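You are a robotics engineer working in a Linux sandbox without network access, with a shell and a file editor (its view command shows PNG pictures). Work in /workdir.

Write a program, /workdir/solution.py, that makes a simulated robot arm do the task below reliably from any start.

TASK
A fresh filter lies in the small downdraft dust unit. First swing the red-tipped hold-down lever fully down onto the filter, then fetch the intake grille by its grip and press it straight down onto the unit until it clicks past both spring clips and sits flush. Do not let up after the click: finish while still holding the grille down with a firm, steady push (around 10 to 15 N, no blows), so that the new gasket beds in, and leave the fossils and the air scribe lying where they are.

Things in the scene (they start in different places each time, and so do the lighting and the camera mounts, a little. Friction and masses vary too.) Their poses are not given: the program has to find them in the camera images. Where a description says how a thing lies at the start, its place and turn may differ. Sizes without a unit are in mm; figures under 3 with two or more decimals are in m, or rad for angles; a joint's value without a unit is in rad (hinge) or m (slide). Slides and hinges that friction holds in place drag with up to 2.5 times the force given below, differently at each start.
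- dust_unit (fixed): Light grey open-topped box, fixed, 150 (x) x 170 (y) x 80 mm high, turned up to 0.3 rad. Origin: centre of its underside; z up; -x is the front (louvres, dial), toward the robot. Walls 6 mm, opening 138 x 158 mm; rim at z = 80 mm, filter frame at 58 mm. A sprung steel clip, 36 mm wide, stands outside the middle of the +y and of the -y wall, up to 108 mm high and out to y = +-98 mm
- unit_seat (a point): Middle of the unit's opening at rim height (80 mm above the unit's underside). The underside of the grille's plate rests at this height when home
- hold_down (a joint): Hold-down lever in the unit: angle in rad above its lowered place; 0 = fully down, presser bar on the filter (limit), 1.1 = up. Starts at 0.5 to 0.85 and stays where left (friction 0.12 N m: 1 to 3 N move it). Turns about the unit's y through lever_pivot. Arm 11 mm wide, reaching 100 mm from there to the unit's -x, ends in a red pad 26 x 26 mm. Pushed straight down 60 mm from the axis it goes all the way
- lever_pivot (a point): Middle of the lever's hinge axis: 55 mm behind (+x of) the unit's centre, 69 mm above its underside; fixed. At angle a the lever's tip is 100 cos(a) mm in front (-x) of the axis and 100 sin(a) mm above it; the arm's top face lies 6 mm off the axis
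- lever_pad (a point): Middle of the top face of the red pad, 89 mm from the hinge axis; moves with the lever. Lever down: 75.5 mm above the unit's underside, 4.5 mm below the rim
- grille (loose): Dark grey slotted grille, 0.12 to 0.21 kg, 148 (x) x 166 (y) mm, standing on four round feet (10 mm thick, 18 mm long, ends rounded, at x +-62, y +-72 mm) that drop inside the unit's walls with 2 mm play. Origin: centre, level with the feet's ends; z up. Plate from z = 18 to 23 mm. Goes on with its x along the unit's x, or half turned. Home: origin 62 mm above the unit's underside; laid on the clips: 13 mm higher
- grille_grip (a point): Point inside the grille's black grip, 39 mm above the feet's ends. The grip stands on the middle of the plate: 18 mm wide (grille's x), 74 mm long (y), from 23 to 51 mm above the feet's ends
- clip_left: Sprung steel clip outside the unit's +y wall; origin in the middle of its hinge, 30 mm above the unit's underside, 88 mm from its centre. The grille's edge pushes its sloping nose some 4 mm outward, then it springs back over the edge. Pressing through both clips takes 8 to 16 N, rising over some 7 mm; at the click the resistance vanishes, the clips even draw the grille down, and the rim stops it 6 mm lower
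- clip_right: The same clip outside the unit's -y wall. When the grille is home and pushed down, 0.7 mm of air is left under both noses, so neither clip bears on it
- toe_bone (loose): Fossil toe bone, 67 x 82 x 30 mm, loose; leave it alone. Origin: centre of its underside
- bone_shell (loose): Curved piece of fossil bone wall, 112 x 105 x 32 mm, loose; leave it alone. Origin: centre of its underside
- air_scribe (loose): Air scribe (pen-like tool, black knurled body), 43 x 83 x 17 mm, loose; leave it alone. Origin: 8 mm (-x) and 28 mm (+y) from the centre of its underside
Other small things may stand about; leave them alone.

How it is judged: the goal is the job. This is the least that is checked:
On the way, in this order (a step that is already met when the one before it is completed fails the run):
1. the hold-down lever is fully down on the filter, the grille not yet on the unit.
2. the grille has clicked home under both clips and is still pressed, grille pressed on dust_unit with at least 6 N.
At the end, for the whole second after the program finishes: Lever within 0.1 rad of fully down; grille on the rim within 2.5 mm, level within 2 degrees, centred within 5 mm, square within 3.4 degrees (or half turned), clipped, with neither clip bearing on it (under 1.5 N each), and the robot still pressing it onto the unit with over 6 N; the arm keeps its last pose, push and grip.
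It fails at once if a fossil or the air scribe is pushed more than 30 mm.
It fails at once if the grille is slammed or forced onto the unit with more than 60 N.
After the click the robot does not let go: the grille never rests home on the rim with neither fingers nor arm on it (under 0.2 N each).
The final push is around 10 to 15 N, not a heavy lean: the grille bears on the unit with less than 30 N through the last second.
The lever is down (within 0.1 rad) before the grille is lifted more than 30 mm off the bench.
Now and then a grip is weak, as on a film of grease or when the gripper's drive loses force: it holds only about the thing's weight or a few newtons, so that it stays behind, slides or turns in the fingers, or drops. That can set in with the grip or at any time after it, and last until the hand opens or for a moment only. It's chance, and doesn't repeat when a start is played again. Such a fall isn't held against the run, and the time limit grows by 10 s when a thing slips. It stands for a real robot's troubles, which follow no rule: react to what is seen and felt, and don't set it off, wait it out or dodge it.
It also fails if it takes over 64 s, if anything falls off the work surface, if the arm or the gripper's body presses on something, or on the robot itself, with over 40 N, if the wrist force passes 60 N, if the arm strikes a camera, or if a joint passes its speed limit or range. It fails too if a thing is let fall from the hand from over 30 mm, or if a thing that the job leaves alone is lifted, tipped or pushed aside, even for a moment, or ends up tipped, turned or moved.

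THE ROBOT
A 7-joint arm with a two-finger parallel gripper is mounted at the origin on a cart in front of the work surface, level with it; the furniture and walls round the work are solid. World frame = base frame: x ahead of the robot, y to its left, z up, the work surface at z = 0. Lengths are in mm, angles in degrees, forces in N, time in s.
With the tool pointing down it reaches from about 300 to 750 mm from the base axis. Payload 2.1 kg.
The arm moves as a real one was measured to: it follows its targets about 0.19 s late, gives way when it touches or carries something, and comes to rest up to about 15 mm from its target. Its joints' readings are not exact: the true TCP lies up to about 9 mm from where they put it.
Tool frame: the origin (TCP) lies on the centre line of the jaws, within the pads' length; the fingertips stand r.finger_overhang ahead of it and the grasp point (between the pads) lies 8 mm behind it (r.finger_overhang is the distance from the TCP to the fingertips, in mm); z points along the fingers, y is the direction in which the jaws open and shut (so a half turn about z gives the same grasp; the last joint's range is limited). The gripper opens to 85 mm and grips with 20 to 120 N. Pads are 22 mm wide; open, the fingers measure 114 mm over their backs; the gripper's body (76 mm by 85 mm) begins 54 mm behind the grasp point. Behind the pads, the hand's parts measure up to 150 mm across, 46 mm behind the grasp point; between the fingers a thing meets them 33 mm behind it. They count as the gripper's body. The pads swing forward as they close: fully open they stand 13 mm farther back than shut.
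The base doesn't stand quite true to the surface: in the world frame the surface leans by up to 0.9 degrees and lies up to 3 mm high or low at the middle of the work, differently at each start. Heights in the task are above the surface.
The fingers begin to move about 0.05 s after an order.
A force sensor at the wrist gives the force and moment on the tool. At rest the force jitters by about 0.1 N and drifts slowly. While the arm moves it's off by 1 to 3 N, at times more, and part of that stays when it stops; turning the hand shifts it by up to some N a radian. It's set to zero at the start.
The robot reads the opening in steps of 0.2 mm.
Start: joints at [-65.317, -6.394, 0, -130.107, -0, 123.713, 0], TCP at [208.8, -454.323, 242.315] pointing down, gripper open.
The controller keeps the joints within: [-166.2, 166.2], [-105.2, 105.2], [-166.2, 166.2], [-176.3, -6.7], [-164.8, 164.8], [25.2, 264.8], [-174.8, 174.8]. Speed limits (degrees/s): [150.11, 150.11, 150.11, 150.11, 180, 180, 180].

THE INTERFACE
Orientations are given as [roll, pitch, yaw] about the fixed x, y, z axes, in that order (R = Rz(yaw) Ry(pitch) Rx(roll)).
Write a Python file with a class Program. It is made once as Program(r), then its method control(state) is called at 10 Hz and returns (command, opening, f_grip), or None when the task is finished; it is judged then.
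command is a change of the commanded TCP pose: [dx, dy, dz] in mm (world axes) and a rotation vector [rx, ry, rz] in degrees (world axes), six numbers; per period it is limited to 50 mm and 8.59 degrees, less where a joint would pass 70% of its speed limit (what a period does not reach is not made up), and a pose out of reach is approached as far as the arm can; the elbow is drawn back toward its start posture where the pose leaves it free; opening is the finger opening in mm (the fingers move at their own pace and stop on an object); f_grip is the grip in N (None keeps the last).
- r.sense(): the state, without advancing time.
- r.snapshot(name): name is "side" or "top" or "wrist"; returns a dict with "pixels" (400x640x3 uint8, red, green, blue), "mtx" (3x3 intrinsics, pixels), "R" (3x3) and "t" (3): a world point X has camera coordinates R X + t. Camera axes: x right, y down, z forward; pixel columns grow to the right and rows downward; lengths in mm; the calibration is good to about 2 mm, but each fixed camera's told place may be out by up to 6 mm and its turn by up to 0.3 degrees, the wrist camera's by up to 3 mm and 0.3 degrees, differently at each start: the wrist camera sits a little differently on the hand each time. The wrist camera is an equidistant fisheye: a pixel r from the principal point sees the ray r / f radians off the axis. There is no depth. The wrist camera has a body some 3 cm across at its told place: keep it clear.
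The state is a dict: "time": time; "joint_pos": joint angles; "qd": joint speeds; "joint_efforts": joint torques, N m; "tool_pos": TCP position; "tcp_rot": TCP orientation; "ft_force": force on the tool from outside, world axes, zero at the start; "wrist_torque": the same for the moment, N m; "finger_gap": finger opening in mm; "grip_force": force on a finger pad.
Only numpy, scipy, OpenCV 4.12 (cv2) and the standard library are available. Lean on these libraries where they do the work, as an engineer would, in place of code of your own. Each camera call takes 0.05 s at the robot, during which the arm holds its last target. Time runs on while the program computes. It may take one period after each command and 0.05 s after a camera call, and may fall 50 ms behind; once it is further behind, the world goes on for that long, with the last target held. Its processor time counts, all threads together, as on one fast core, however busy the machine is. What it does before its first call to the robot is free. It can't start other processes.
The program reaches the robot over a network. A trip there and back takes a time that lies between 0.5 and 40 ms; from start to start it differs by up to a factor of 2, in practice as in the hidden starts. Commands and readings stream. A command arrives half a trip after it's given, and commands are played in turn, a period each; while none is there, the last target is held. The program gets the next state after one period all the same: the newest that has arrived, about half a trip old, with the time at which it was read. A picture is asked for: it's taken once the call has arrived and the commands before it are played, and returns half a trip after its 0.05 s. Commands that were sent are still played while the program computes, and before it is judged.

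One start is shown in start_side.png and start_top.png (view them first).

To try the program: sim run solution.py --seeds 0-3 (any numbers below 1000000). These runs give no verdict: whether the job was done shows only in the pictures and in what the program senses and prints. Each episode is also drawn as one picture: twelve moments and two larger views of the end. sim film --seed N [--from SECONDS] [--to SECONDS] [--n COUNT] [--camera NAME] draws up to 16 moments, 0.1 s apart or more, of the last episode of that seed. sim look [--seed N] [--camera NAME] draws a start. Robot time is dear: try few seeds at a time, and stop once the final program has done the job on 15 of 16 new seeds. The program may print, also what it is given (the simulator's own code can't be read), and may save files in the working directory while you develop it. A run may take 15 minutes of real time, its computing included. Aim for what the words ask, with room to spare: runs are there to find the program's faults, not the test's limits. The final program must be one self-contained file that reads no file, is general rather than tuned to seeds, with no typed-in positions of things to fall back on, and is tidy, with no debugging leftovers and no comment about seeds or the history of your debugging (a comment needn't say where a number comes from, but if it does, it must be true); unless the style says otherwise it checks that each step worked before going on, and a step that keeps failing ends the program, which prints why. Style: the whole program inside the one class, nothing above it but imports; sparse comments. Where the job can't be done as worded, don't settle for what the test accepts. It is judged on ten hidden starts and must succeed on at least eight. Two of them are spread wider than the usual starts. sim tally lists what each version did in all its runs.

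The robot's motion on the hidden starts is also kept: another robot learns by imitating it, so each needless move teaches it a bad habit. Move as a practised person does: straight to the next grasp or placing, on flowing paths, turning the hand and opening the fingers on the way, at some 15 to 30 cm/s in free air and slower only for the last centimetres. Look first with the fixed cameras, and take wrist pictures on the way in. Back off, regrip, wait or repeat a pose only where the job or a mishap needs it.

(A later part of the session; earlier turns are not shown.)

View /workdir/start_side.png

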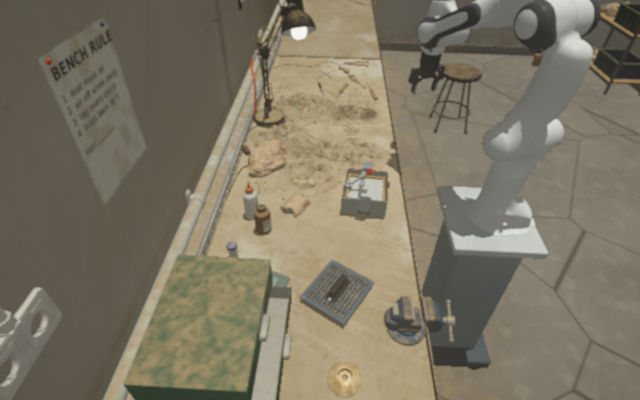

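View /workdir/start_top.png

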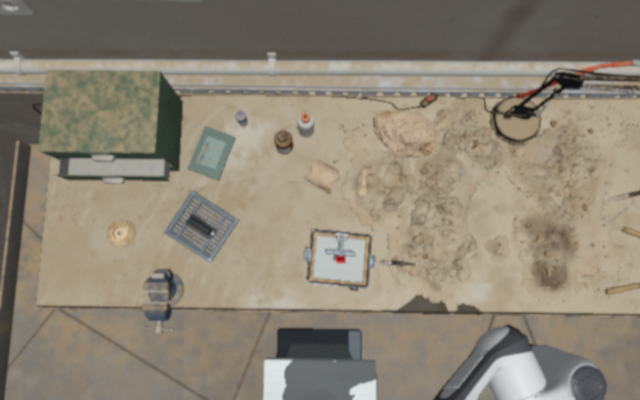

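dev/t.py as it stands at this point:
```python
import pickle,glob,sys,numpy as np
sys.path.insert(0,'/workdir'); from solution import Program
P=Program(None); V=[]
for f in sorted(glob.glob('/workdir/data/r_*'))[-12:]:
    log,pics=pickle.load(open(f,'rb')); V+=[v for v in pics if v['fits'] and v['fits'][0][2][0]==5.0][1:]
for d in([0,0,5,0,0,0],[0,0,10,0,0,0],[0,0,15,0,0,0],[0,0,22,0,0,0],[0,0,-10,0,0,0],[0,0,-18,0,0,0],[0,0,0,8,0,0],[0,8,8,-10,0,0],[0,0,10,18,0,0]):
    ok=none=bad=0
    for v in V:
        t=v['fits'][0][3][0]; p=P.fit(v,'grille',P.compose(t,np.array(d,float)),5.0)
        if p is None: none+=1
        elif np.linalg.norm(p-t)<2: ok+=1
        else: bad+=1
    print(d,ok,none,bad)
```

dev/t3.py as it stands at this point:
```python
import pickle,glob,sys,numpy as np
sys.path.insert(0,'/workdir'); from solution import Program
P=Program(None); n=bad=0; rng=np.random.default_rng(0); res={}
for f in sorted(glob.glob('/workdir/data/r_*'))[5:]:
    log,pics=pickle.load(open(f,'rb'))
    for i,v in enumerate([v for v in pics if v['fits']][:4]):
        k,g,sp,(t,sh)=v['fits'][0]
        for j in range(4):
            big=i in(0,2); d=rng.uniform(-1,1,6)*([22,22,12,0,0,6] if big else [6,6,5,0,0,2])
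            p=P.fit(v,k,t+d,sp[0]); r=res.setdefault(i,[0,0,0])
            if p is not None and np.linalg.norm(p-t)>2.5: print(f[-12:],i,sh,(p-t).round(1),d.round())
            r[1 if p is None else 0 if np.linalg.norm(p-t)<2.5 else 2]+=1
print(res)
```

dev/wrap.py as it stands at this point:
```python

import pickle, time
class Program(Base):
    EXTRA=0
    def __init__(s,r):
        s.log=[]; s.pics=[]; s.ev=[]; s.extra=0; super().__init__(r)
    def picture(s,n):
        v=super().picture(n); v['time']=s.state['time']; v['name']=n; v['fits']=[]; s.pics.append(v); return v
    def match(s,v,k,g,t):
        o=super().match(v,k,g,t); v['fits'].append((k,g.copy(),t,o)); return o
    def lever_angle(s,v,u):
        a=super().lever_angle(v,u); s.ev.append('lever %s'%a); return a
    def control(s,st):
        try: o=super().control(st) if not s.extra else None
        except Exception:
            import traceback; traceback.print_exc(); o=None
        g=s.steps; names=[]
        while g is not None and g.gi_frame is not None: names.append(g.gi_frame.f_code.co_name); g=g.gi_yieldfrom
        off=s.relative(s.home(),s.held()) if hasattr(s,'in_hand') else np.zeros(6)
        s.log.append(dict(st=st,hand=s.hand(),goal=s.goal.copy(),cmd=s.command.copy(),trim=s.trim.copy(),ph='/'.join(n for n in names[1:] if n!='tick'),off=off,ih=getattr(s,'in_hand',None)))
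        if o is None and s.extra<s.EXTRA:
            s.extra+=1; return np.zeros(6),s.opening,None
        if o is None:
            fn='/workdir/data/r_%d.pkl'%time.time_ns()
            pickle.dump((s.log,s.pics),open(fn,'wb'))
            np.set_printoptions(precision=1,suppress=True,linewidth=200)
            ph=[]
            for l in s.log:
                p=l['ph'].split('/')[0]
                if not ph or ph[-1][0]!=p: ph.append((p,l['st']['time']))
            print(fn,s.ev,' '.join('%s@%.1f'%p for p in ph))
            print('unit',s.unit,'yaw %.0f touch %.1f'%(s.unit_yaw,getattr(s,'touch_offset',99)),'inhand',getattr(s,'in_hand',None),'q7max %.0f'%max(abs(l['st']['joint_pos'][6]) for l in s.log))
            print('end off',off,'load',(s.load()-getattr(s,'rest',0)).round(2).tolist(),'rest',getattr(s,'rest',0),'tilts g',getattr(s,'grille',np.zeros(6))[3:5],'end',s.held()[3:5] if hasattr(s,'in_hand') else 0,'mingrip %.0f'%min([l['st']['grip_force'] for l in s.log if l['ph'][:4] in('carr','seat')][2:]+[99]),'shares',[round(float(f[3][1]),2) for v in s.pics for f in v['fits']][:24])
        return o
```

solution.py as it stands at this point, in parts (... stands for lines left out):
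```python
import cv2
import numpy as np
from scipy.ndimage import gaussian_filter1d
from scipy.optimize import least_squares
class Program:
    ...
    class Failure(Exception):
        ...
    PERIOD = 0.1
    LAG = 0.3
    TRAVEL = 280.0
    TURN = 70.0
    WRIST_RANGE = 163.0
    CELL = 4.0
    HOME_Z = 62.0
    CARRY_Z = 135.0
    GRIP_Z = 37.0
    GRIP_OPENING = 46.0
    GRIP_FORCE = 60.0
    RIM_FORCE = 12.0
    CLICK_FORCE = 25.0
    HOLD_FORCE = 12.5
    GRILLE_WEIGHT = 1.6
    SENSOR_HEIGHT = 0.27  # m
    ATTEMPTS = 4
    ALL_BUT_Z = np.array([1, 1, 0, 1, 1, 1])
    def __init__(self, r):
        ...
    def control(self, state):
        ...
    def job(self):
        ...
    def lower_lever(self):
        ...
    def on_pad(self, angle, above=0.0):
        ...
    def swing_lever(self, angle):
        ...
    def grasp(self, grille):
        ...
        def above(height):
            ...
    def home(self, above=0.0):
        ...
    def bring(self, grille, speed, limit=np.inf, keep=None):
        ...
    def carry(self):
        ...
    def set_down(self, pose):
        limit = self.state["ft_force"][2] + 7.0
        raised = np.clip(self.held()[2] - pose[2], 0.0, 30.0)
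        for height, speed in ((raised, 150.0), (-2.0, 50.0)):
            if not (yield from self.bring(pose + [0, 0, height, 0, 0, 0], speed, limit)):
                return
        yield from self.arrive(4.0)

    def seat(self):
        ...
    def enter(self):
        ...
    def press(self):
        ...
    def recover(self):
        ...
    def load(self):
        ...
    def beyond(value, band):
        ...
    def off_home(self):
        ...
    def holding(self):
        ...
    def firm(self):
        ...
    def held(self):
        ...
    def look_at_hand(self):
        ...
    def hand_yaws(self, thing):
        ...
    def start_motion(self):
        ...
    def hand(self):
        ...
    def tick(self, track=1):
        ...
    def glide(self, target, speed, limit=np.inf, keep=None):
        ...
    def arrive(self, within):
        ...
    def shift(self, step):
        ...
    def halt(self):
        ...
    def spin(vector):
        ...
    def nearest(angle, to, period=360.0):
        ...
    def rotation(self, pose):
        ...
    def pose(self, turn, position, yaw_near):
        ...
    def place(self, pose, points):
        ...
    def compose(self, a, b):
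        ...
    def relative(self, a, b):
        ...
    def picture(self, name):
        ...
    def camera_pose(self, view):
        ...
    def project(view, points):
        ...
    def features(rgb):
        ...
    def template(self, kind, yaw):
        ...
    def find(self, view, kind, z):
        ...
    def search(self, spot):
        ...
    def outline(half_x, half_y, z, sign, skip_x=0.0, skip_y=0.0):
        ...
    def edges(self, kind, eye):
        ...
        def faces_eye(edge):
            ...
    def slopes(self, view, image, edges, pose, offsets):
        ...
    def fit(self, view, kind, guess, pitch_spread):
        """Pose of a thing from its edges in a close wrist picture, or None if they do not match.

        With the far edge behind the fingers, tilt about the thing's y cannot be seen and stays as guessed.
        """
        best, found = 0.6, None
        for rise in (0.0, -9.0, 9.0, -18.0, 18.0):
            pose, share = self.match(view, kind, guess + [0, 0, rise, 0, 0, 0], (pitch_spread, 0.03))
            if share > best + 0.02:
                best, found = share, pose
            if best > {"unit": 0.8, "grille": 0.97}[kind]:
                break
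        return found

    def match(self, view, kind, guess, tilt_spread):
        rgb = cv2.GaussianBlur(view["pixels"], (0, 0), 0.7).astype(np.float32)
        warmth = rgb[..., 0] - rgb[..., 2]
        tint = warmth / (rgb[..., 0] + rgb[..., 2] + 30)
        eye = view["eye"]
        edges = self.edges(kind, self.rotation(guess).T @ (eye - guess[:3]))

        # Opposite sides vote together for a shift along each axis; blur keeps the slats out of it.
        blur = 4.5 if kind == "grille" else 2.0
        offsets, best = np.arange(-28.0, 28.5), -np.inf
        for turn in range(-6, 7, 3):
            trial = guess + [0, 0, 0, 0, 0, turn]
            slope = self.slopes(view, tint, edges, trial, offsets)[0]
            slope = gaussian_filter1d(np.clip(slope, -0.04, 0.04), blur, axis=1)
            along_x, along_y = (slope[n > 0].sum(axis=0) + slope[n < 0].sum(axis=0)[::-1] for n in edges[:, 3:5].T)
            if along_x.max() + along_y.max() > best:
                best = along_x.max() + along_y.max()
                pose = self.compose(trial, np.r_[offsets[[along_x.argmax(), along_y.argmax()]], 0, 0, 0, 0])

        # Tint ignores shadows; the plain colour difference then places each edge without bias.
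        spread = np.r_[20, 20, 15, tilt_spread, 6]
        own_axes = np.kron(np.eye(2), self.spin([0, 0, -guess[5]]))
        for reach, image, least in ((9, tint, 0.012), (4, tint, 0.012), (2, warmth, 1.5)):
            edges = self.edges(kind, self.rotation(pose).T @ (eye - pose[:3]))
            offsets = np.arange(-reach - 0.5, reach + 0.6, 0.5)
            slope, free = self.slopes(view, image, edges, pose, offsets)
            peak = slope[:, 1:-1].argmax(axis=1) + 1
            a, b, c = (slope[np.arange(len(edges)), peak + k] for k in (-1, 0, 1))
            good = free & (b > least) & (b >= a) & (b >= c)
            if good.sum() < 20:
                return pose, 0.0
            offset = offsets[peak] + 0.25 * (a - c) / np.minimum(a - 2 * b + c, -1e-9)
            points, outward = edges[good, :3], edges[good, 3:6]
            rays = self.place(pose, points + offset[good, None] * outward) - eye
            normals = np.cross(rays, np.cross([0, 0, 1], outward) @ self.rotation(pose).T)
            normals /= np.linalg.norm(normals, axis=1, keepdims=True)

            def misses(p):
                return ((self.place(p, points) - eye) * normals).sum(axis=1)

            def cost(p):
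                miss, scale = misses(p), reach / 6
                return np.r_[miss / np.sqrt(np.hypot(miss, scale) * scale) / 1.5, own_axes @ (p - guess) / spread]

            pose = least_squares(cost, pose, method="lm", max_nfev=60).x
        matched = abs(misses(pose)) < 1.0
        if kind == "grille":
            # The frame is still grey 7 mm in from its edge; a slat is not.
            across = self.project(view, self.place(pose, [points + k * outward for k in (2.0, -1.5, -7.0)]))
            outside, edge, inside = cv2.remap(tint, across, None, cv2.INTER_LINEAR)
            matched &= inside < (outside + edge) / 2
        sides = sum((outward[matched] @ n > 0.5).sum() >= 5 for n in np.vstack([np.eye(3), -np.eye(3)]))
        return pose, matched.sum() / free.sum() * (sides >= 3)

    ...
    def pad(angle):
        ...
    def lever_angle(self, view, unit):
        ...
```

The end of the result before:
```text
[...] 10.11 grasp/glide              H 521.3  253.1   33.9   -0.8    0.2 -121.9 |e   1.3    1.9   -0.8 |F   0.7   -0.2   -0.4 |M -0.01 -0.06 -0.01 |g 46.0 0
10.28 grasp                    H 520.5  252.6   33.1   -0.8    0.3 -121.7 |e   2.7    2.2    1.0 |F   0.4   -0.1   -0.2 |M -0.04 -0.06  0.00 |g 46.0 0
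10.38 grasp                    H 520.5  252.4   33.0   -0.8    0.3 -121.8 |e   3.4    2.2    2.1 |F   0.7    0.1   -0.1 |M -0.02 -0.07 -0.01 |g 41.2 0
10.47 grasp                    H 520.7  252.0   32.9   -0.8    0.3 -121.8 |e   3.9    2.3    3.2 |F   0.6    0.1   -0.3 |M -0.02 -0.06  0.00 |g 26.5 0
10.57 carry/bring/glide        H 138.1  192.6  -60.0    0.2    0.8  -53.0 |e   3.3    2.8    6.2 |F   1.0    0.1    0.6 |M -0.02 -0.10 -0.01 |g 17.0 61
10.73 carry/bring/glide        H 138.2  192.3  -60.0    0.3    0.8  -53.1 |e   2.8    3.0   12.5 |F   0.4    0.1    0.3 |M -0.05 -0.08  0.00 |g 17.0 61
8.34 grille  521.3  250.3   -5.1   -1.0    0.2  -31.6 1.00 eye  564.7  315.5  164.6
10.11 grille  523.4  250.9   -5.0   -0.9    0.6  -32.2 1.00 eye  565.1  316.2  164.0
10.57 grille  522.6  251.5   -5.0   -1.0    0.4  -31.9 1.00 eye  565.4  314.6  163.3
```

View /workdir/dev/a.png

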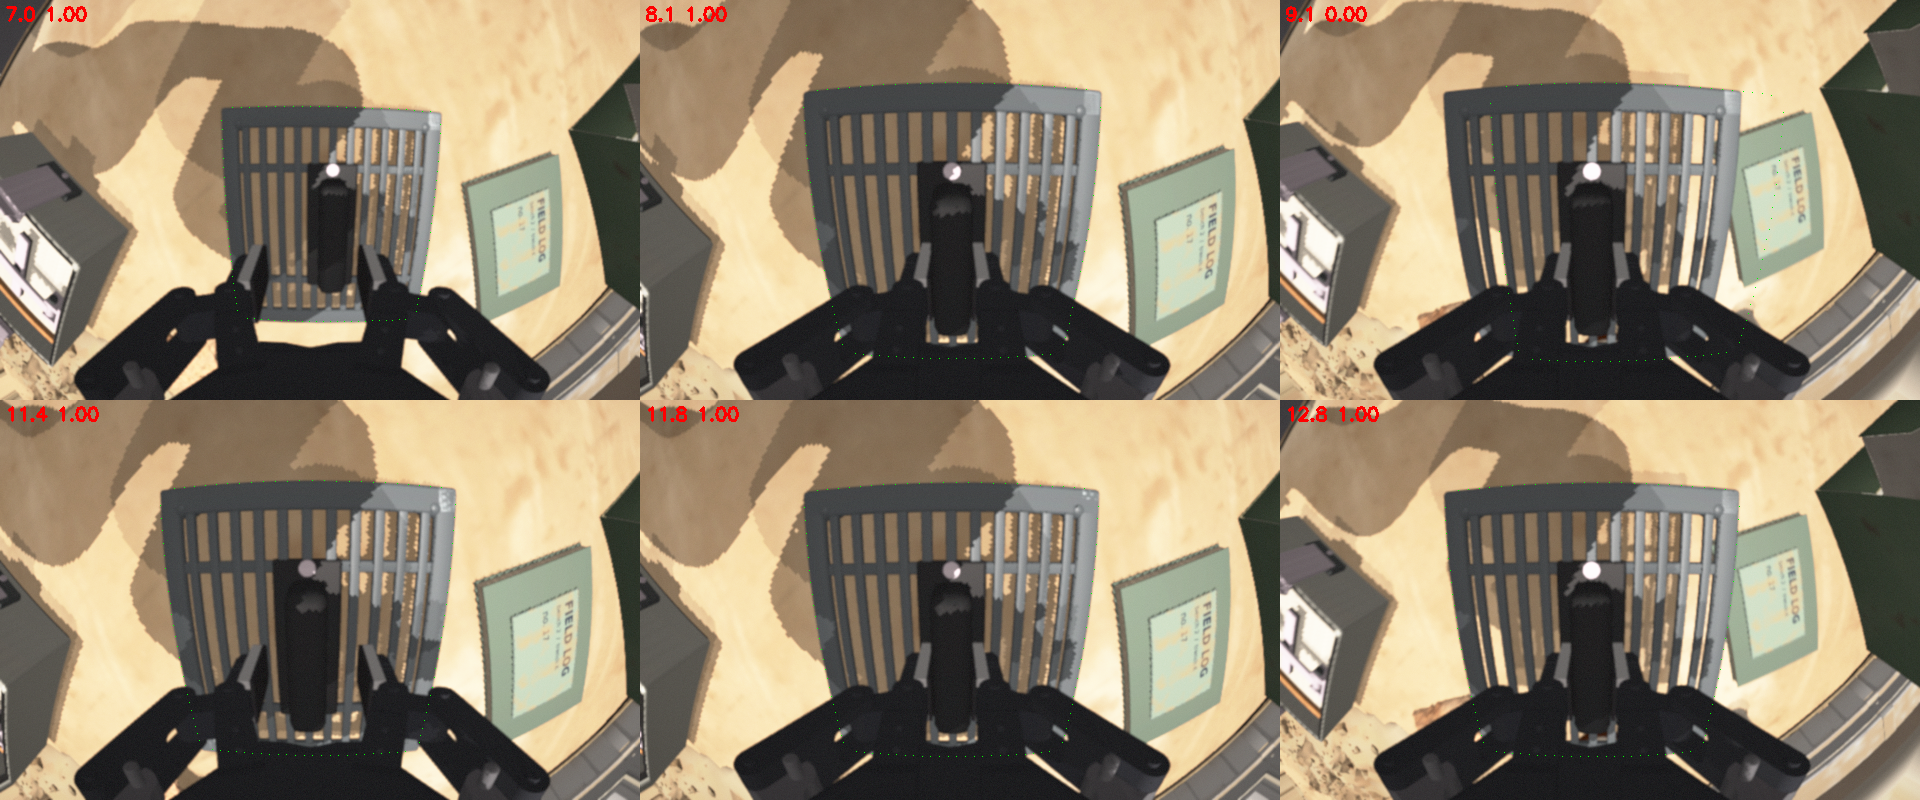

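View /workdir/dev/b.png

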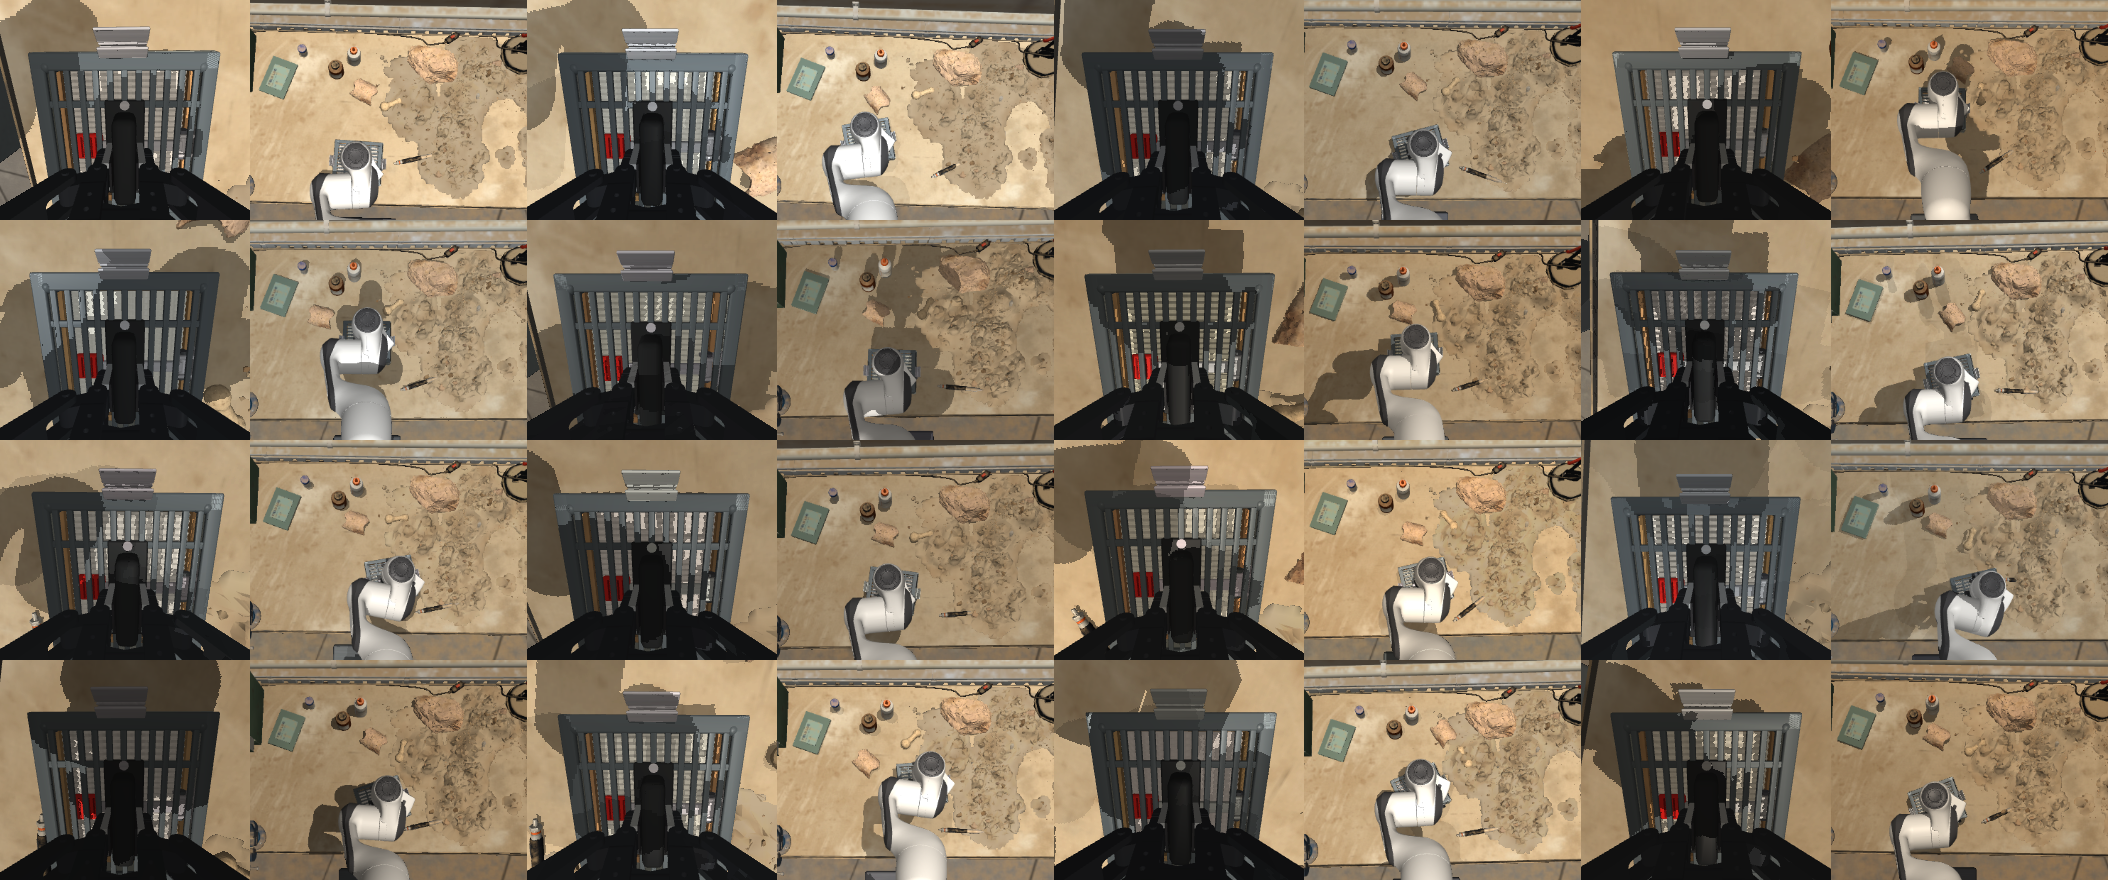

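```bash
cd /workdir; python3 - <<'E'
exec(open('dev/ed.py').read())
rep('''        for rise in (0.0, -9.0, 9.0, -18.0, 18.0):
            pose, share = self.match(view, kind, guess + [0, 0, rise, 0, 0, 0], (pitch_spread, 0.03))
''','''        for rise, slack in ((0, 28), (0, 5), (-9, 14), (9, 14), (-18, 9), (18, 9)):
            pose, share = self.match(view, kind, guess + [0, 0, rise, 0, 0, 0], (pitch_spread, 0.03), slack)
''')
rep("def match(self, view, kind, guess, tilt_spread):",'def match(self, view, kind, guess, tilt_spread, slack=28):\n        """Best pose within slack mm of the guess, and the share of the edges that it explains."""')
between("            along_x, along_y =","\n        # Tint ignores",'''            votes = np.array([slope[n > 0].sum(axis=0) + slope[n < 0].sum(axis=0)[::-1] for n in edges[:, 3:5].T])
            votes[:, abs(offsets) > slack] = -np.inf
            if votes.max(axis=1).sum() > best:
                best = votes.max(axis=1).sum()
                pose = self.compose(trial, np.r_[offsets[votes.argmax(axis=1)], 0, 0, 0, 0])
''')
rep("self.arrive(4.0)","self.arrive(6.5)")
save()
w=open('dev/wrap.py').read().replace("def match(s,v,k,g,t):","def match(s,v,k,g,t,*a):").replace("match(v,k,g,t);","match(v,k,g,t,*a);"); open('dev/wrap.py','w').write(w)
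E
python3 dev/t.py; python3 dev/t3.py | tail -8; python3 - <<'E'
import pickle,sys,numpy as np
sys.path.insert(0,'/workdir'); from solution import Program
P=Program(None); log,pics=pickle.load(open('/workdir/data/r_1799216691100872206.pkl','rb'))
v=[v for v in pics if v['fits']][5]; g=v['fits'][0][1]; print((P.fit(v,'grille',g,5.)-g).round(1))
E
awk 'length>120' solution.py
```

```text
[0, 0, 5, 0, 0, 0] 37 1 1
[0, 0, 10, 0, 0, 0] 38 1 0
[0, 0, 15, 0, 0, 0] 38 1 0
[0, 0, 22, 0, 0, 0] 38 1 0
[0, 0, -10, 0, 0, 0] 38 1 0
[0, 0, -18, 0, 0, 0] 37 1 1
[0, 0, 0, 8, 0, 0] 37 0 2
[0, 8, 8, -10, 0, 0] 38 0 1
[0, 0, 10, 18, 0, 0] 37 1 1
53026330.pkl 1 0.9083333333333333 [-4.   1.6 -0.1  0.1  0.   0. ] [ 3.  0. -5. -0. -0.  2.]
53026330.pkl 1 0.9083333333333333 [-4.   1.6 -0.1  0.1  0.   0. ] [-0.  3.  4. -0.  0.  1.]
53026330.pkl 1 0.9083333333333333 [-4.   1.6 -0.1  0.1  0.   0. ] [ 1. -1. -1. -0. -0. -0.]
53026330.pkl 1 0.9083333333333333 [-4.   1.7 -0.1  0.1  0.   0. ] [-1. -3. -4.  0.  0. -1.]
{0: [172, 0, 0], 1: [168, 0, 4], 2: [171, 1, 0], 3: [172, 0, 0]}
[ 0.2  0.2 -0.2  0.1  0.1  0. ]
```

```bash
cd /workdir; sim run solution.py --seeds 300-307 | grep -v drawn | sed 's/(forces.*limit)//'; sim run solution.py --seeds 308-315 | grep -v drawn| sed 's/(forces.*limit)//'
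python3 - <<'E'
import cv2,glob,numpy as np,os
I=[]
for s in range(300,316):
    f=max(glob.glob('/workdir/pics/film_*_%d.png'%s),key=os.path.getmtime); a=cv2.imread(f)
    I.append(np.hstack([a[780:1000,170:420],cv2.resize(a[740:1050,740:1130],(277,220))]))
cv2.imwrite('/workdir/dev/b.png',np.vstack([np.hstack(I[i:i+4]) for i in range(0,16,4)]))
E
```

View /workdir/dev/b.png

```text
seed 300: ran (17.37 s, 0.33 s of it while the program computed)
  peaks : {'wrist_N': 30.19, 'joint_speed': 0.28}
seed 301: ran (15.8 s, 0.27 s of it while the program computed)
  peaks : {'wrist_N': 21.07, 'joint_speed': 0.19}
seed 302: ran (17.22 s, 0.28 s of it while the program computed)
  peaks : {'wrist_N': 26.2, 'joint_speed': 0.25}
seed 303: ran (16.62 s, 0.28 s of it while the program computed)
  peaks : {'wrist_N': 28.77, 'joint_speed': 0.28}
seed 304: ran (16.57 s, 0.27 s of it while the program computed)
  peaks : {'wrist_N': 27.58, 'joint_speed': 0.31}
seed 305: ran (17.44 s, 0.33 s of it while the program computed)
  peaks : {'wrist_N': 26.09, 'joint_speed': 0.3}
seed 306: ran (17.02 s, 0.33 s of it while the program computed)
  peaks : {'wrist_N': 26.55, 'joint_speed': 0.37}
seed 307: ran (16.43 s, 0.33 s of it while the program computed)
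  peaks : {'wrist_N': 19.26, 'joint_speed': 0.19}
8 run
seed 308: ran (17.03 s, 0.33 s of it while the program computed)
  peaks : {'wrist_N': 27.58, 'joint_speed': 0.25}
seed 309: ran (16.28 s, 0.28 s of it while the program computed)
  peaks : {'wrist_N': 21.39, 'joint_speed': 0.26}
seed 310: ran (19.61 s, 0.38 s of it while the program computed)
  peaks : {'wrist_N': 25.69, 'joint_speed': 0.25}
seed 311: ran (17.61 s, 0.42 s of it while the program computed)
  peaks : {'wrist_N': 26.07, 'joint_speed': 0.31}
seed 312: ran (16.93 s, 0.33 s of it while the program computed)
  peaks : {'wrist_N': 27.68, 'joint_speed': 0.31}
seed 313: ran (17.99 s, 0.28 s of it while the program computed)
  peaks : {'wrist_N': 24.01, 'joint_speed': 0.25}
seed 314: ran (16.65 s, 0.35 s of it while the program computed)
  peaks : {'wrist_N': 31.29, 'joint_speed': 0.25}
seed 315: ran (16.81 s, 0.32 s of it while the program computed)
  peaks : {'wrist_N': 27.83, 'joint_speed': 0.23}
8 run
```

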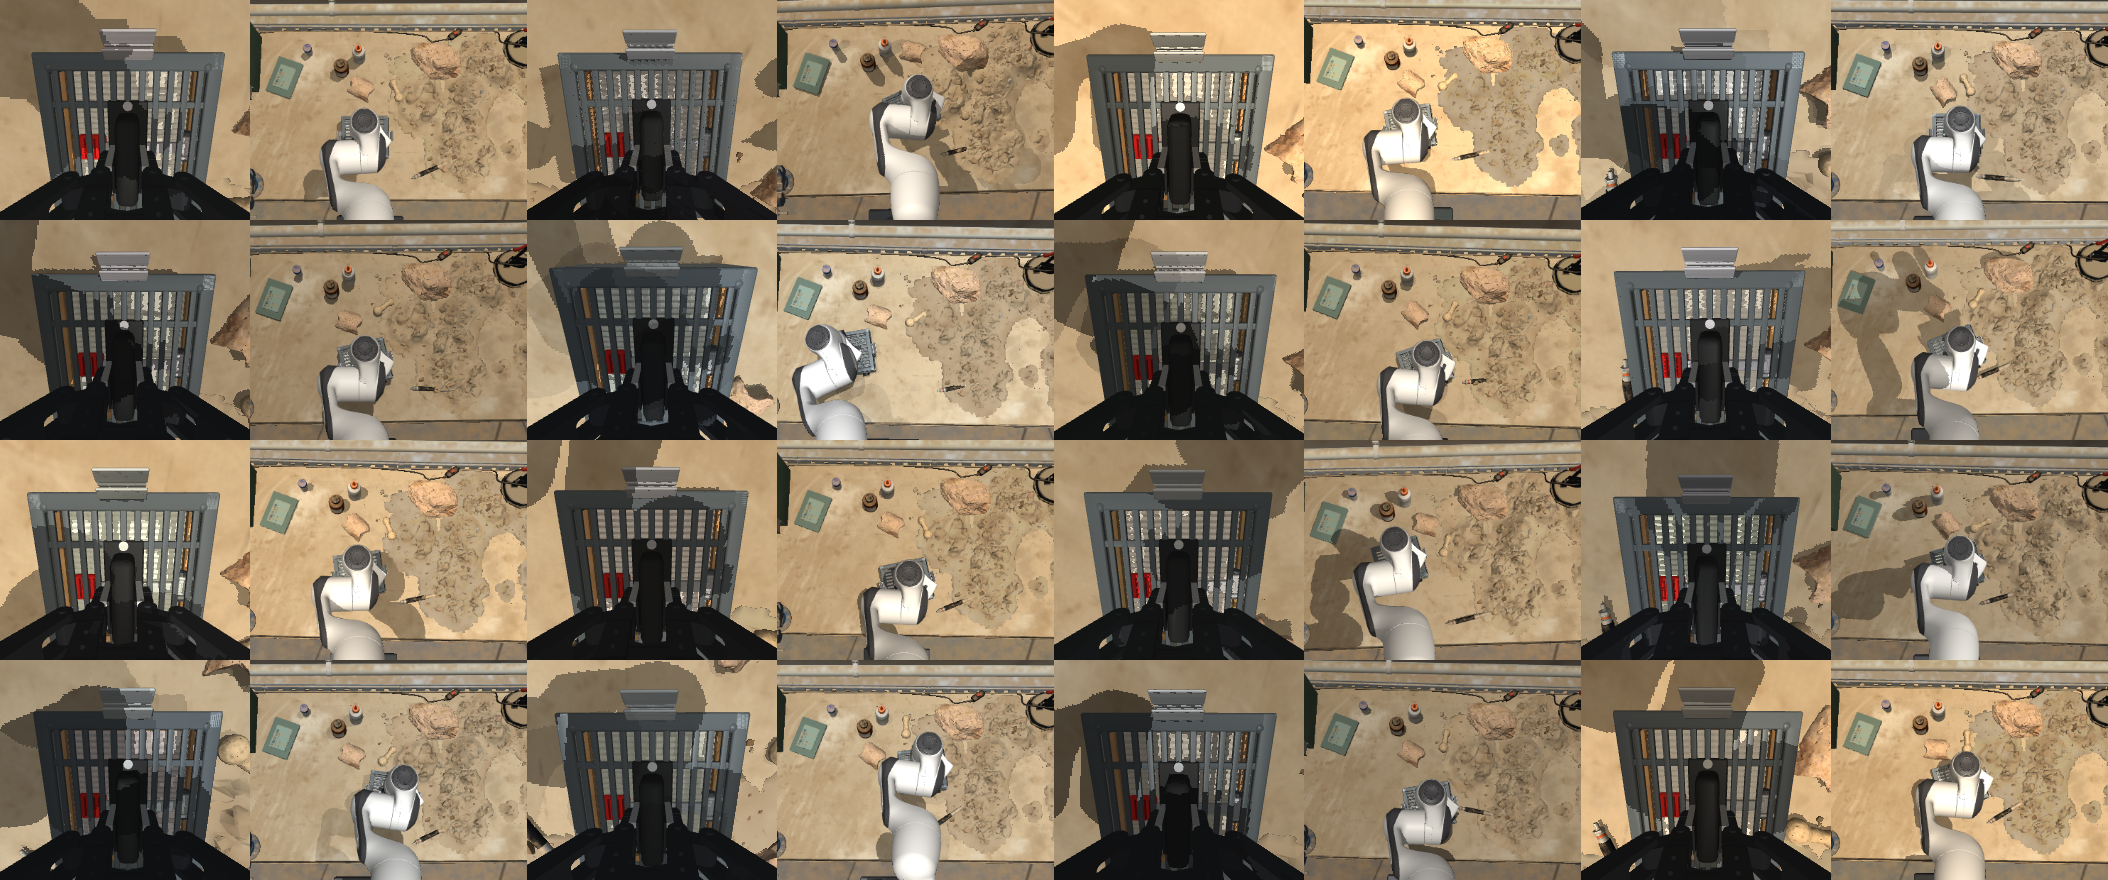

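```bash
cd /workdir; sim film --seed 305 --from 7.5 --to 17.4 --n 12 --camera wrist; sim film --seed 310 --from 7.5 --to 19.5 --n 12 --camera side; ls pics/film_*_305.png; sim tally | tail -5
```

```text
picture: /workdir/pics/part_0_305.png
picture: /workdir/pics/part_1_310.png
pics/film_59_305.png
version 11, dev/run.py: 1 runs, on seeds 8; peak wrist force 26 N, highest fall 0 mm, largest shift of a thing to be left alone 0 mm
version 12, dev/run.py: 8 runs, on seeds 100-107; peak wrist force 28 N, highest fall 0 mm, largest shift of a thing to be left alone 0 mm
version 13, dev/run.py: 2 runs, on seeds 103,106; peak wrist force 30 N, highest fall 0 mm, largest shift of a thing to be left alone 0 mm
version 14, dev/run.py: 16 runs, on seeds 200-215; peak wrist force 30 N, highest fall 0 mm, largest shift of a thing to be left alone 0 mm
version 15, solution.py as it stands: 16 runs, on seeds 300-315; peak wrist force 31 N, highest fall 0 mm, largest shift of a thing to be left alone 0 mm
```

View /workdir/pics/film_59_305.png

View /workdir/pics/part_0_305.png

View /workdir/pics/part_1_310.png

```bash
cd /workdir; sim tally
```

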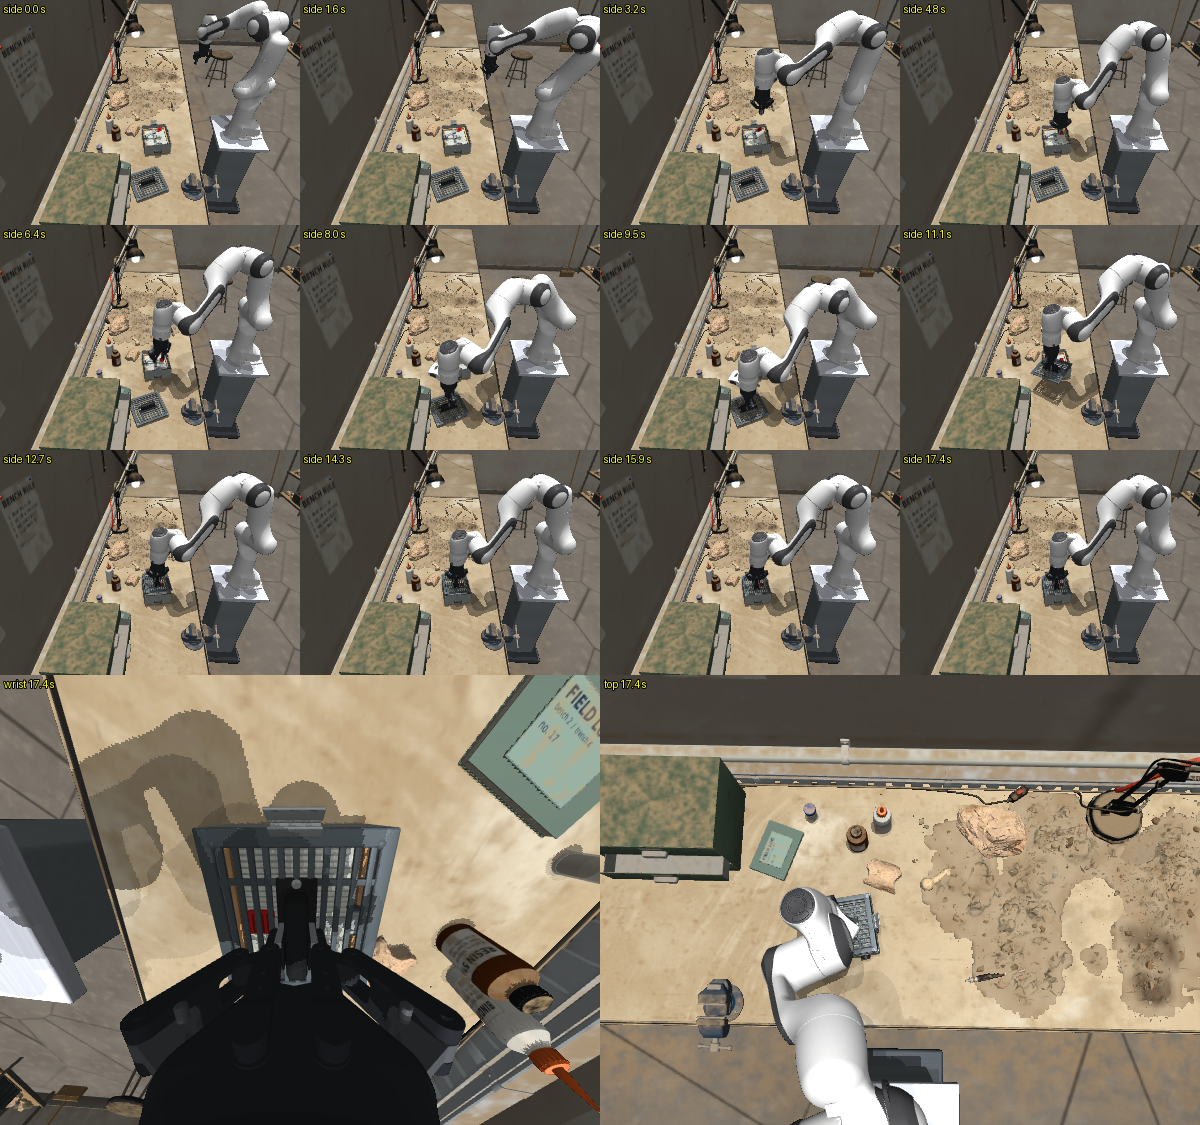

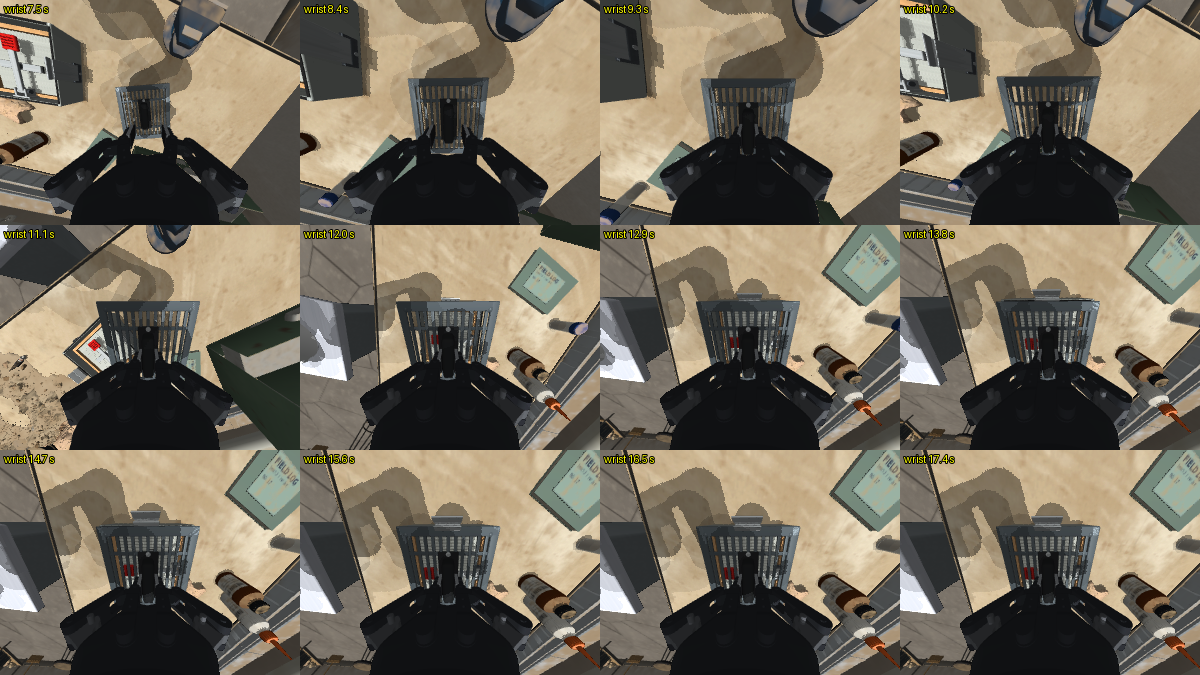

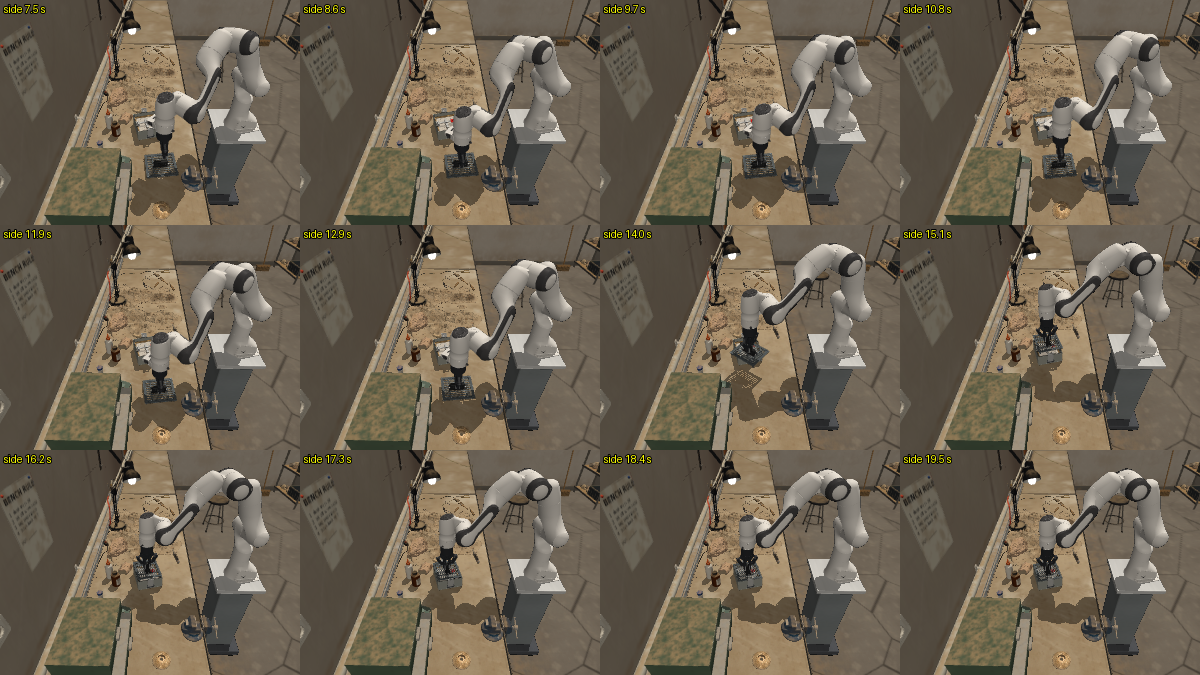

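```text
versions 1-3: 4 runs
version 4, dev/run.py: 4 runs, on seeds 0-1,3-4; peak wrist force 27 N, highest fall 0 mm, largest shift of a thing to be left alone 0 mm
version 5, dev/run.py: 4 runs, on seeds 1,3-5; peak wrist force 30 N, highest fall 0 mm, largest shift of a thing to be left alone 0 mm
version 6, dev/run.py: 8 runs, on seeds 6-13; peak wrist force 29 N, highest fall 0 mm, largest shift of a thing to be left alone 0 mm
version 7, dev/run.py: 1 runs, on seeds 7; peak wrist force 27 N, highest fall 0 mm, largest shift of a thing to be left alone 0 mm
version 8, dev/run.py: 1 runs, on seeds 6; peak wrist force 22 N, highest fall 40 mm, largest shift of a thing to be left alone 0 mm
version 9, dev/run.py: 1 runs, on seeds 10; peak wrist force 24 N, highest fall 32 mm, largest shift of a thing to be left alone 0 mm
version 10, dev/run.py: 1 runs, on seeds 9; peak wrist force 27 N, highest fall 35 mm, largest shift of a thing to be left alone 0 mm
version 11, dev/run.py: 1 runs, on seeds 8; peak wrist force 26 N, highest fall 0 mm, largest shift of a thing to be left alone 0 mm
version 12, dev/run.py: 8 runs, on seeds 100-107; peak wrist force 28 N, highest fall 0 mm, largest shift of a thing to be left alone 0 mm
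version 13, dev/run.py: 2 runs, on seeds 103,106; peak wrist force 30 N, highest fall 0 mm, largest shift of a thing to be left alone 0 mm
version 14, dev/run.py: 16 runs, on seeds 200-215; peak wrist force 30 N, highest fall 0 mm, largest shift of a thing to be left alone 0 mm
version 15, solution.py as it stands: 16 runs, on seeds 300-315; peak wrist force 31 N, highest fall 0 mm, largest shift of a thing to be left alone 0 mm
```

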